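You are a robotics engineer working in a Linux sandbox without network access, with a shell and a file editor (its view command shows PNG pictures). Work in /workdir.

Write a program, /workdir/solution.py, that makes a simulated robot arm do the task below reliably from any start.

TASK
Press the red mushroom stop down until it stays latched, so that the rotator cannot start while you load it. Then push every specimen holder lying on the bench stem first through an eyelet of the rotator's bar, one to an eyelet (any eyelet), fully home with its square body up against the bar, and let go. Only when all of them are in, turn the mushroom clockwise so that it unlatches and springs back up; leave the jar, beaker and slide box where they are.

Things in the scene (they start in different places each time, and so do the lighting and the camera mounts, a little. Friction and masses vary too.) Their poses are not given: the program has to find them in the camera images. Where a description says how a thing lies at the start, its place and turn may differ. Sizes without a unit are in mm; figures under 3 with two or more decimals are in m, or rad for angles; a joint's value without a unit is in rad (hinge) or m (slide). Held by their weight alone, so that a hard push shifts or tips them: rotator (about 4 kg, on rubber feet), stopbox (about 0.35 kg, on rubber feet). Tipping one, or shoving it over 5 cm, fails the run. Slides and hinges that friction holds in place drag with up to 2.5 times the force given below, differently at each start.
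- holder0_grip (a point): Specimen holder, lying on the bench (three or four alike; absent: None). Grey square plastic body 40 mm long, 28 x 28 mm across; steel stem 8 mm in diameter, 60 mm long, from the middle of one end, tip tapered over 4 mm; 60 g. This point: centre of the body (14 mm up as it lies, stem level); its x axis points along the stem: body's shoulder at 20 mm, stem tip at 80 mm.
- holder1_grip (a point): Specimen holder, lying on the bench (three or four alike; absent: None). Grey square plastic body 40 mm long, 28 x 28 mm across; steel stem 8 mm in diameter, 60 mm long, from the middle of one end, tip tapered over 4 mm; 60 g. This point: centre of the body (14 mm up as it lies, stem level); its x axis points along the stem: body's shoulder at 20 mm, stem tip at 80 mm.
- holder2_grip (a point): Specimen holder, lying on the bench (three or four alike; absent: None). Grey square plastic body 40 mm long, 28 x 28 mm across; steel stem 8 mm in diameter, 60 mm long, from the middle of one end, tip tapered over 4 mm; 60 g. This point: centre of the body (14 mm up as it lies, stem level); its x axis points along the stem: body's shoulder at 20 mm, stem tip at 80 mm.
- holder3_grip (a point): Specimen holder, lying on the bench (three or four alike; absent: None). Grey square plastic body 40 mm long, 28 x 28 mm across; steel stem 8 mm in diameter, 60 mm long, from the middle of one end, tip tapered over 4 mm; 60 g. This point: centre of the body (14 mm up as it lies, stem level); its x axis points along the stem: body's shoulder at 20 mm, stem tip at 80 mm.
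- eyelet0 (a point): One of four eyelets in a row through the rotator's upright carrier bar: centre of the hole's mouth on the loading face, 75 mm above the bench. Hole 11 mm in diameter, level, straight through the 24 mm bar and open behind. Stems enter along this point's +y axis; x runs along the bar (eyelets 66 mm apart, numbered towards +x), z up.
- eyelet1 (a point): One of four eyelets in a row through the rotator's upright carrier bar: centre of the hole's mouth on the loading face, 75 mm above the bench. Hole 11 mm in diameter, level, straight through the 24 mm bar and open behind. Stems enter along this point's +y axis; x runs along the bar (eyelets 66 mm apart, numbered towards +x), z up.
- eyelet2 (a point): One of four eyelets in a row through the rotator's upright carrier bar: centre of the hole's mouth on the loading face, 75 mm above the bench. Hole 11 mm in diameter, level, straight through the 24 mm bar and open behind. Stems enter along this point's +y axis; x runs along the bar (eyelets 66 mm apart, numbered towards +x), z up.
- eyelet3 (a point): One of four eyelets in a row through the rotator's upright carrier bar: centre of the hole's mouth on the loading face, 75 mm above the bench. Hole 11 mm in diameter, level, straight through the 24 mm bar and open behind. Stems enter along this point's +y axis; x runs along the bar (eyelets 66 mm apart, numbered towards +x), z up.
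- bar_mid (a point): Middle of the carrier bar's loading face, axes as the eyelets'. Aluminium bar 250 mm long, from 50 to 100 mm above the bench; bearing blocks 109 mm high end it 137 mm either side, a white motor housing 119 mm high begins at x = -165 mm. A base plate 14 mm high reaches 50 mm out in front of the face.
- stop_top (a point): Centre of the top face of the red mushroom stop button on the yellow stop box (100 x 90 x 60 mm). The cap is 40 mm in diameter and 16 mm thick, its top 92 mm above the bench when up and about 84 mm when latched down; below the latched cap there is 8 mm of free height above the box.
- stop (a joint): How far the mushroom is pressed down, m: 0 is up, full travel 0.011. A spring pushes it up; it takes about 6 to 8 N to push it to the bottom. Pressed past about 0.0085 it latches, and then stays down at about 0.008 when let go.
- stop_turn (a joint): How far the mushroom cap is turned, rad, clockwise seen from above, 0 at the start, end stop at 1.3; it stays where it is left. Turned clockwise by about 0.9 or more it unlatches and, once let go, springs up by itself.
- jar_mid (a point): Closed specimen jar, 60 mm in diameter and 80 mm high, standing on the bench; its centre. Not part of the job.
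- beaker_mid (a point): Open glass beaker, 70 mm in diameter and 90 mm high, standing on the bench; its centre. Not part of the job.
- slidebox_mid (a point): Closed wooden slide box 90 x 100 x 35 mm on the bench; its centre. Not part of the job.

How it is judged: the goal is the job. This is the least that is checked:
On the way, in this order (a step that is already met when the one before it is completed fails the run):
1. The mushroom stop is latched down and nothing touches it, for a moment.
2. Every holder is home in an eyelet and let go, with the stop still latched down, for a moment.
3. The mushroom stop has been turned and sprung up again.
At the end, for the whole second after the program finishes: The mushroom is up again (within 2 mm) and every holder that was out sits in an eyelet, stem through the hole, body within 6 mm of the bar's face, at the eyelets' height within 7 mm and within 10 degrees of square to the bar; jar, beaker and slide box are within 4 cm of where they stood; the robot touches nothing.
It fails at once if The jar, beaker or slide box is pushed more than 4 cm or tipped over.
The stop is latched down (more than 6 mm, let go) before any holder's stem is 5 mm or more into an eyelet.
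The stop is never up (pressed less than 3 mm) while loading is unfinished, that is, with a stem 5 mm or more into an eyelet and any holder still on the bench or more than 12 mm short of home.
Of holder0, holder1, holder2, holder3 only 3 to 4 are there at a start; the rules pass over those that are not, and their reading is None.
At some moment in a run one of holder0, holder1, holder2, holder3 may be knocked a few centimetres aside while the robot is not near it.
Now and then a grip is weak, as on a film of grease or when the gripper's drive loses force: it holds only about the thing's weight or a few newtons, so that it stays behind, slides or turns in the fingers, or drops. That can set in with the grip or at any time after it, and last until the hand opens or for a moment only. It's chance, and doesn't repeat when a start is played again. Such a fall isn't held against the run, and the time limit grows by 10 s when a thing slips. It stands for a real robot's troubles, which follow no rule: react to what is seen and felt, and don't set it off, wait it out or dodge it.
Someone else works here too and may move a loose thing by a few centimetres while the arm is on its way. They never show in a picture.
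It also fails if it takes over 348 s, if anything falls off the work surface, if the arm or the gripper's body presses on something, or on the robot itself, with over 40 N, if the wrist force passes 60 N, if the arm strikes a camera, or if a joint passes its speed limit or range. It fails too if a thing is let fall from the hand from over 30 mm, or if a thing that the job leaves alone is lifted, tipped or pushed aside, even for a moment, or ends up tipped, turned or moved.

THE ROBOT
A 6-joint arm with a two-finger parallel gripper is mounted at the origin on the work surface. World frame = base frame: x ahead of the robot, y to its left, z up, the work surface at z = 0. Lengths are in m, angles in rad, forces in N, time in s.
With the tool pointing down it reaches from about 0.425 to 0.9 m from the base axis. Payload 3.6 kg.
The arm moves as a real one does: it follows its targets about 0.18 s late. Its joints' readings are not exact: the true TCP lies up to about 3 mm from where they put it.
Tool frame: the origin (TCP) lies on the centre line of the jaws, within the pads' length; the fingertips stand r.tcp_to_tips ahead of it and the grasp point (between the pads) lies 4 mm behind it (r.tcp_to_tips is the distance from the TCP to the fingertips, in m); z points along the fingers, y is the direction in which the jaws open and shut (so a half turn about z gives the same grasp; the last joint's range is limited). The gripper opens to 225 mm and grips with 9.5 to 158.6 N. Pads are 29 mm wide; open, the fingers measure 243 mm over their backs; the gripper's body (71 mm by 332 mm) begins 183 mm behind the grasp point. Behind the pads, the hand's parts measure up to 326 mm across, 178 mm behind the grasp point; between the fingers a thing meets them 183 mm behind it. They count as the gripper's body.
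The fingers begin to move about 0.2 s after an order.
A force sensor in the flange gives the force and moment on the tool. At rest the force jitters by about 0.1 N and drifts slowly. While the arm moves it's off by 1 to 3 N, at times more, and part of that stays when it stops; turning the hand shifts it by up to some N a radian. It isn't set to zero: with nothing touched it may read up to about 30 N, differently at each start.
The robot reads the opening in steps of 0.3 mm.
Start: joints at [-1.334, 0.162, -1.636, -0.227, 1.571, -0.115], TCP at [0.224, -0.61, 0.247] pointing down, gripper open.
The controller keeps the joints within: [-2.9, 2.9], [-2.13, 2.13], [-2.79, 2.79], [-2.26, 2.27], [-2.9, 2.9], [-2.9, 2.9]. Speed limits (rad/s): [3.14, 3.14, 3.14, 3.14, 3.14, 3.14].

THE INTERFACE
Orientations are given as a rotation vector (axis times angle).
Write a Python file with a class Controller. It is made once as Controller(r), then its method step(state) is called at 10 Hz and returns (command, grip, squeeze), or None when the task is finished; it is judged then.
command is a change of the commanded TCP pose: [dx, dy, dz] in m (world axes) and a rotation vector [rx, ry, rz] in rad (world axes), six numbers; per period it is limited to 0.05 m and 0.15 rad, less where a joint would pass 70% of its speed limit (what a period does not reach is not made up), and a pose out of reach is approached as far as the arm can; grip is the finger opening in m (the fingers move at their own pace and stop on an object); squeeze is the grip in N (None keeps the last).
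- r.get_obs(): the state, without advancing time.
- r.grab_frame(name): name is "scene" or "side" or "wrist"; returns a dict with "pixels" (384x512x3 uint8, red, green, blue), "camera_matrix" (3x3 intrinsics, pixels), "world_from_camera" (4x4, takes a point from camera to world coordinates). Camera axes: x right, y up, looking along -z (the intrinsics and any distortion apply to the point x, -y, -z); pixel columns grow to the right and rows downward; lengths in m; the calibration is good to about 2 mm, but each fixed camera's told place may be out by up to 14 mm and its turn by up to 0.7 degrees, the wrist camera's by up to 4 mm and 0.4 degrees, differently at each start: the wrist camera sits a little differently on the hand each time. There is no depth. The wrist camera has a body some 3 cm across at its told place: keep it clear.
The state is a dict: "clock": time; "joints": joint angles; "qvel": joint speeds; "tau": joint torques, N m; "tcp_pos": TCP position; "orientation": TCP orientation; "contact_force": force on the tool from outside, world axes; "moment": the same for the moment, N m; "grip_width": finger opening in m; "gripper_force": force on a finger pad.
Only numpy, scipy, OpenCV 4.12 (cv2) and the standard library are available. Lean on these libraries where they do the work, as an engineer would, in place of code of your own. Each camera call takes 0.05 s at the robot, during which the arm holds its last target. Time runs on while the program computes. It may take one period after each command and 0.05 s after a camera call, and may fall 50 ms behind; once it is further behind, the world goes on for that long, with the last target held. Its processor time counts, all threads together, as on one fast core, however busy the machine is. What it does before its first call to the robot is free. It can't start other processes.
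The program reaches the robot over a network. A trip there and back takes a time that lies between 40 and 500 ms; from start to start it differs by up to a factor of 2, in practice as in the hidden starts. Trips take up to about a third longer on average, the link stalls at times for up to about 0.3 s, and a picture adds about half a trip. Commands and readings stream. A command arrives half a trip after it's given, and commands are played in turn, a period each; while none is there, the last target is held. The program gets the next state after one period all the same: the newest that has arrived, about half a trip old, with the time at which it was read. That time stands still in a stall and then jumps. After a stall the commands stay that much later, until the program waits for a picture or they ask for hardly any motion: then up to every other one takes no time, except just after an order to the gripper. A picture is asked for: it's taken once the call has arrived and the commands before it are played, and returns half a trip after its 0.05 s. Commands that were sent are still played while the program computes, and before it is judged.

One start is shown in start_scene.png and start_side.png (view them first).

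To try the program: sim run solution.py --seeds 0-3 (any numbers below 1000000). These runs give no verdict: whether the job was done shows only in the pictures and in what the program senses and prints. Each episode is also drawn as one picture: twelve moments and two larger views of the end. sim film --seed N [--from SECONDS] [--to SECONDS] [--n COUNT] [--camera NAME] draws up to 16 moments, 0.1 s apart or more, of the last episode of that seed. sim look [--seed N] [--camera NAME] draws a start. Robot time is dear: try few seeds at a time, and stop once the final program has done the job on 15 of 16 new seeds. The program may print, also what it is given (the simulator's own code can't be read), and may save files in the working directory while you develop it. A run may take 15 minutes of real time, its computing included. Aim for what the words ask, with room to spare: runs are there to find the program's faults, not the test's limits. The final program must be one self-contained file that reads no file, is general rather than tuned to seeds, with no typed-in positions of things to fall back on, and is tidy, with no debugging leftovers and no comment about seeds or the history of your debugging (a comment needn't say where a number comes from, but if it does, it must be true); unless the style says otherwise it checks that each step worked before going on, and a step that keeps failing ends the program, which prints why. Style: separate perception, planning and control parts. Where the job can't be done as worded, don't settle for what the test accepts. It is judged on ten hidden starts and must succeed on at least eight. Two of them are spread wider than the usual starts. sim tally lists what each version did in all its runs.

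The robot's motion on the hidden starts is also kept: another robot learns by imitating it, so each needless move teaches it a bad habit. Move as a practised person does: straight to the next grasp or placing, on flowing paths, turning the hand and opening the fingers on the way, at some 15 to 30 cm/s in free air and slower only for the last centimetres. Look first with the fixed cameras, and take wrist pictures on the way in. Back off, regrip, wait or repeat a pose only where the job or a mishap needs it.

View /workdir/start_scene.png

View /workdir/start_side.png

```bash
cd /workdir; ls -la; sim --help; sim run --help; sim look --help; sim film --help; nproc; python3 -V
```

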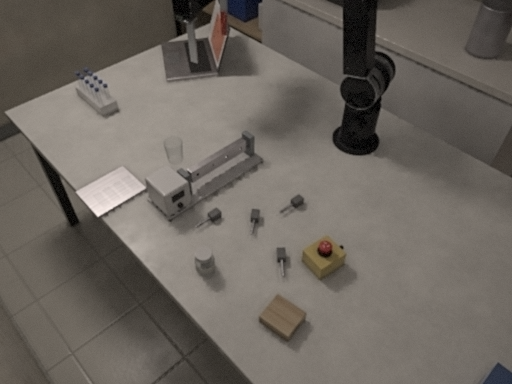

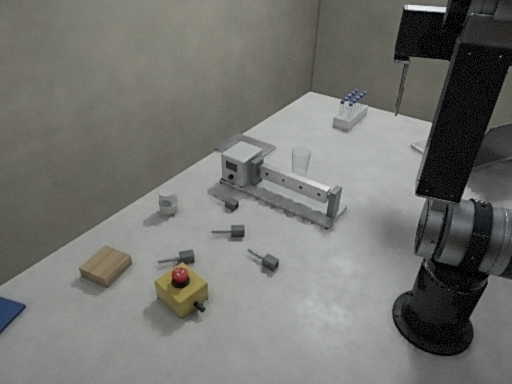

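```text
total 516
drwxr-xr-x  3 agent agent   4096 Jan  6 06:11 .
drwxr-xr-x 23 root  root    4096 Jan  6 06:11 ..
drwxr-xr-x  2 agent agent   4096 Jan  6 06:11 pics
-rw-r--r--  1 agent agent 245633 Jan  1  1970 start_scene.png
-rw-r--r--  1 agent agent 269991 Jan  1  1970 start_side.png
usage: sim [-h] {run,look,film,tally} ...

positional arguments:
  {run,look,film,tally}

options:
  -h, --help            show this help message and exit
usage: sim run [-h] [--seeds SEEDS] [--film] program

positional arguments:
  program

options:
  -h, --help     show this help message and exit
  --seeds SEEDS
  --film
usage: sim look [-h] [--seed SEED] [--camera CAMERA]

options:
  -h, --help       show this help message and exit
  --seed SEED
  --camera CAMERA
usage: sim film [-h] [--seed SEED] [--from START] [--to STOP] [--n N]
                [--camera CAMERA]

options:
  -h, --help       show this help message and exit
  --seed SEED
  --from START
  --to STOP
  --n N
  --camera CAMERA
4
Python 3.13.15
```

```bash
cd /workdir; for s in 0 1 2 3 4 5; do sim look --seed $s; done; sim look --seed 0 --camera wrist; ls pics; sim tally; python3 -c "import matplotlib; print(1)"; pip list 2>/dev/null
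```

```text
picture: /workdir/pics/look_1.png
picture: /workdir/pics/look_2.png
picture: /workdir/pics/look_3.png
picture: /workdir/pics/look_4.png
picture: /workdir/pics/look_5.png
picture: /workdir/pics/look_6.png
picture: /workdir/pics/look_7.png
look_1.png
look_2.png
look_3.png
look_4.png
look_5.png
look_6.png
look_7.png
no runs yet
Traceback (most recent call last):
  File "<string>", line 1, in <module>
    import matplotlib; print(1)
    ^^^^^^^^^^^^^^^^^
ModuleNotFoundError: No module named 'matplotlib'
```

```bash
cd /workdir; python3 -c "
import cv2,numpy as np
im=[cv2.imread(f'pics/look_{i}.png') for i in range(1,8)]
print([i.shape for i in im])
cv2.imwrite('m.png',np.vstack([np.hstack(im[:3]),np.hstack(im[3:6])]))"
```

View /workdir/m.png

View /workdir/pics/look_7.png

```text
[(384, 512, 3), (384, 512, 3), (384, 512, 3), (384, 512, 3), (384, 512, 3), (384, 512, 3), (384, 512, 3)]
```

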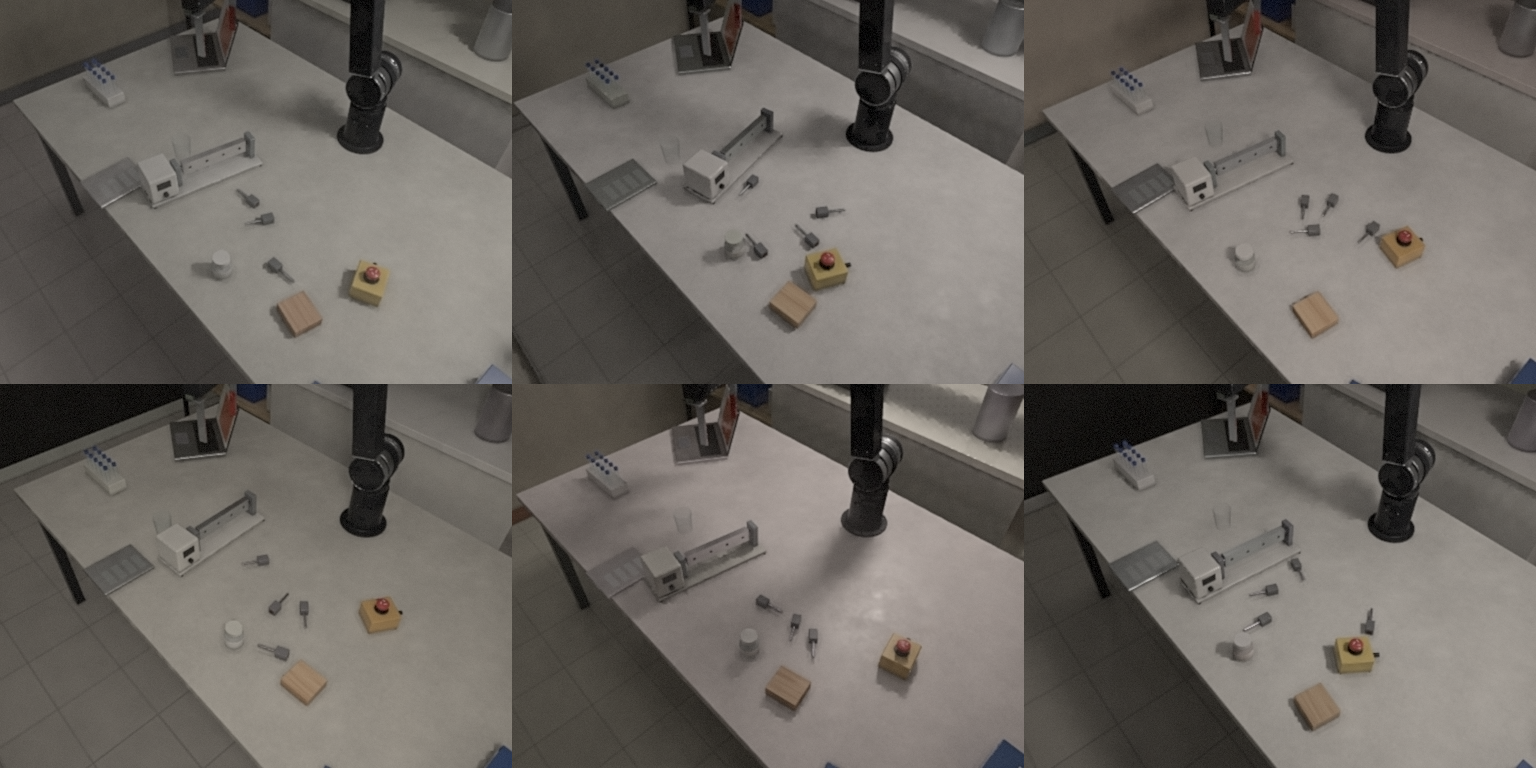

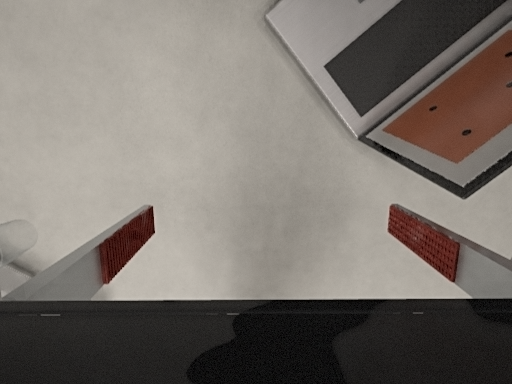

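```bash
cd /workdir; mkdir -p data dev; cat > dev/probe0.py <<'E'
import numpy as np, pickle, time
class Controller:
    def __init__(s,r):
        s.r=r
        print([a for a in dir(r) if not a.startswith('_')], r.tcp_to_tips)
        o=r.get_obs(); print(o)
        d={}
        for n in ('scene','side','wrist','scene','side'):
            f=r.grab_frame(n); d.setdefault(n,[]).append(f)
            print(n,r.get_obs()['clock'],{k:np.round(v,4) for k,v in f.items() if k!='pixels'} if len(d[n])==1 else '')
        d['obs']=o
        pickle.dump(d,open('/workdir/data/p0_%d.pkl'%int(time.time()*1000),'wb'))
    def step(s,st):
        return None
E
sim run dev/probe0.py --seeds 0; ls data pics
```

```text
seed 0: ran (3.19 s)
  peaks (forces smoothed over 0.04 s; joint_speed as a share of its limit): {'wrist_N': 0.29, 'joint_speed': 0.0}
  printed:
    ['Unreachable', 'get_obs', 'grab_frame', 'tcp_to_tips'] 0.008
    {'clock': 0.0, 'joints': array([-1.33432182,  0.16183054, -1.63625317, -0.2264168 ,  1.57079906,
           -0.11535628]), 'qvel': array([ 0.00061184, -0.00057708, -0.00162476, -0.0007351 , -0.00154877,
           -0.00018846]), 'tau': array([ 5.14995983e-03, -5.09422939e+01,  4.59374675e+01, -1.10729257e+01,
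            3.76883808e-03,  2.47599185e-03]), 'tcp_pos': array([ 0.22392005, -0.60995096,  0.24606278]), 'orientation': array([-2.57545561e+00,  1.79805241e+00,  1.02069681e-03]), 'contact_force': array([  6.84553913,  13.23291419, -22.16996511]), 'moment': array([ 0.43994083, -0.02048084,  0.12516251]), 'gripper_force': 0.0, 'grip_width': 0.224924}
    scene 0.2667 {'camera_matrix': array([[456.6629,   0.    , 247.0812],
           [  0.    , 456.6629, 189.1347],
           [  0.    ,   0.    ,   1.    ]]), 'world_from_camera': array([[-0.7525, -0.479 ,  0.452 ,  1.2426],
           [ 0.6585, -0.5615,  0.5011,  0.7401],
           [ 0.0138,  0.6747,  0.7379,  1.2119],
           [ 0.    ,  0.    ,  0.    ,  1.    ]])}
    side 0.6667 {'camera_matrix': array([[392.2772,   0.    , 255.3082],
           [  0.    , 392.2772, 197.7255],
           [  0.    ,   0.    ,   1.    ]]), 'world_from_camera': array([[-0.8143,  0.3538, -0.4601,  0.0365],
           [-0.5801, -0.4725,  0.6635,  0.7329],
           [ 0.0174,  0.8072,  0.59  ,  0.7652],
           [ 0.    ,  0.    ,  0.    ,  1.    ]])}
    wrist 1.0333 {'camera_matrix': array([[315.6743,   0.    , 254.6795],
           [  0.    , 315.6743, 192.0284],
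           [  0.    ,   0.    ,   1.    ]]), 'world_from_camera': array([[-9.386e-01,  3.370e-01,  7.320e-02,  2.661e-01],
           [-3.449e-01, -9.177e-01, -1.971e-01, -6.865e-01],
           [ 7.000e-04, -2.102e-01,  9.777e-01,  5.326e-01],
           [ 0.000e+00,  0.000e+00,  0.000e+00,  1.000e+00]])}
    scene 1.3917 
    side 1.7833 
1 run
data:
p0_1799216837626.pkl

pics:
look_1.png
look_2.png
look_3.png
look_4.png
look_5.png
look_6.png
look_7.png
```

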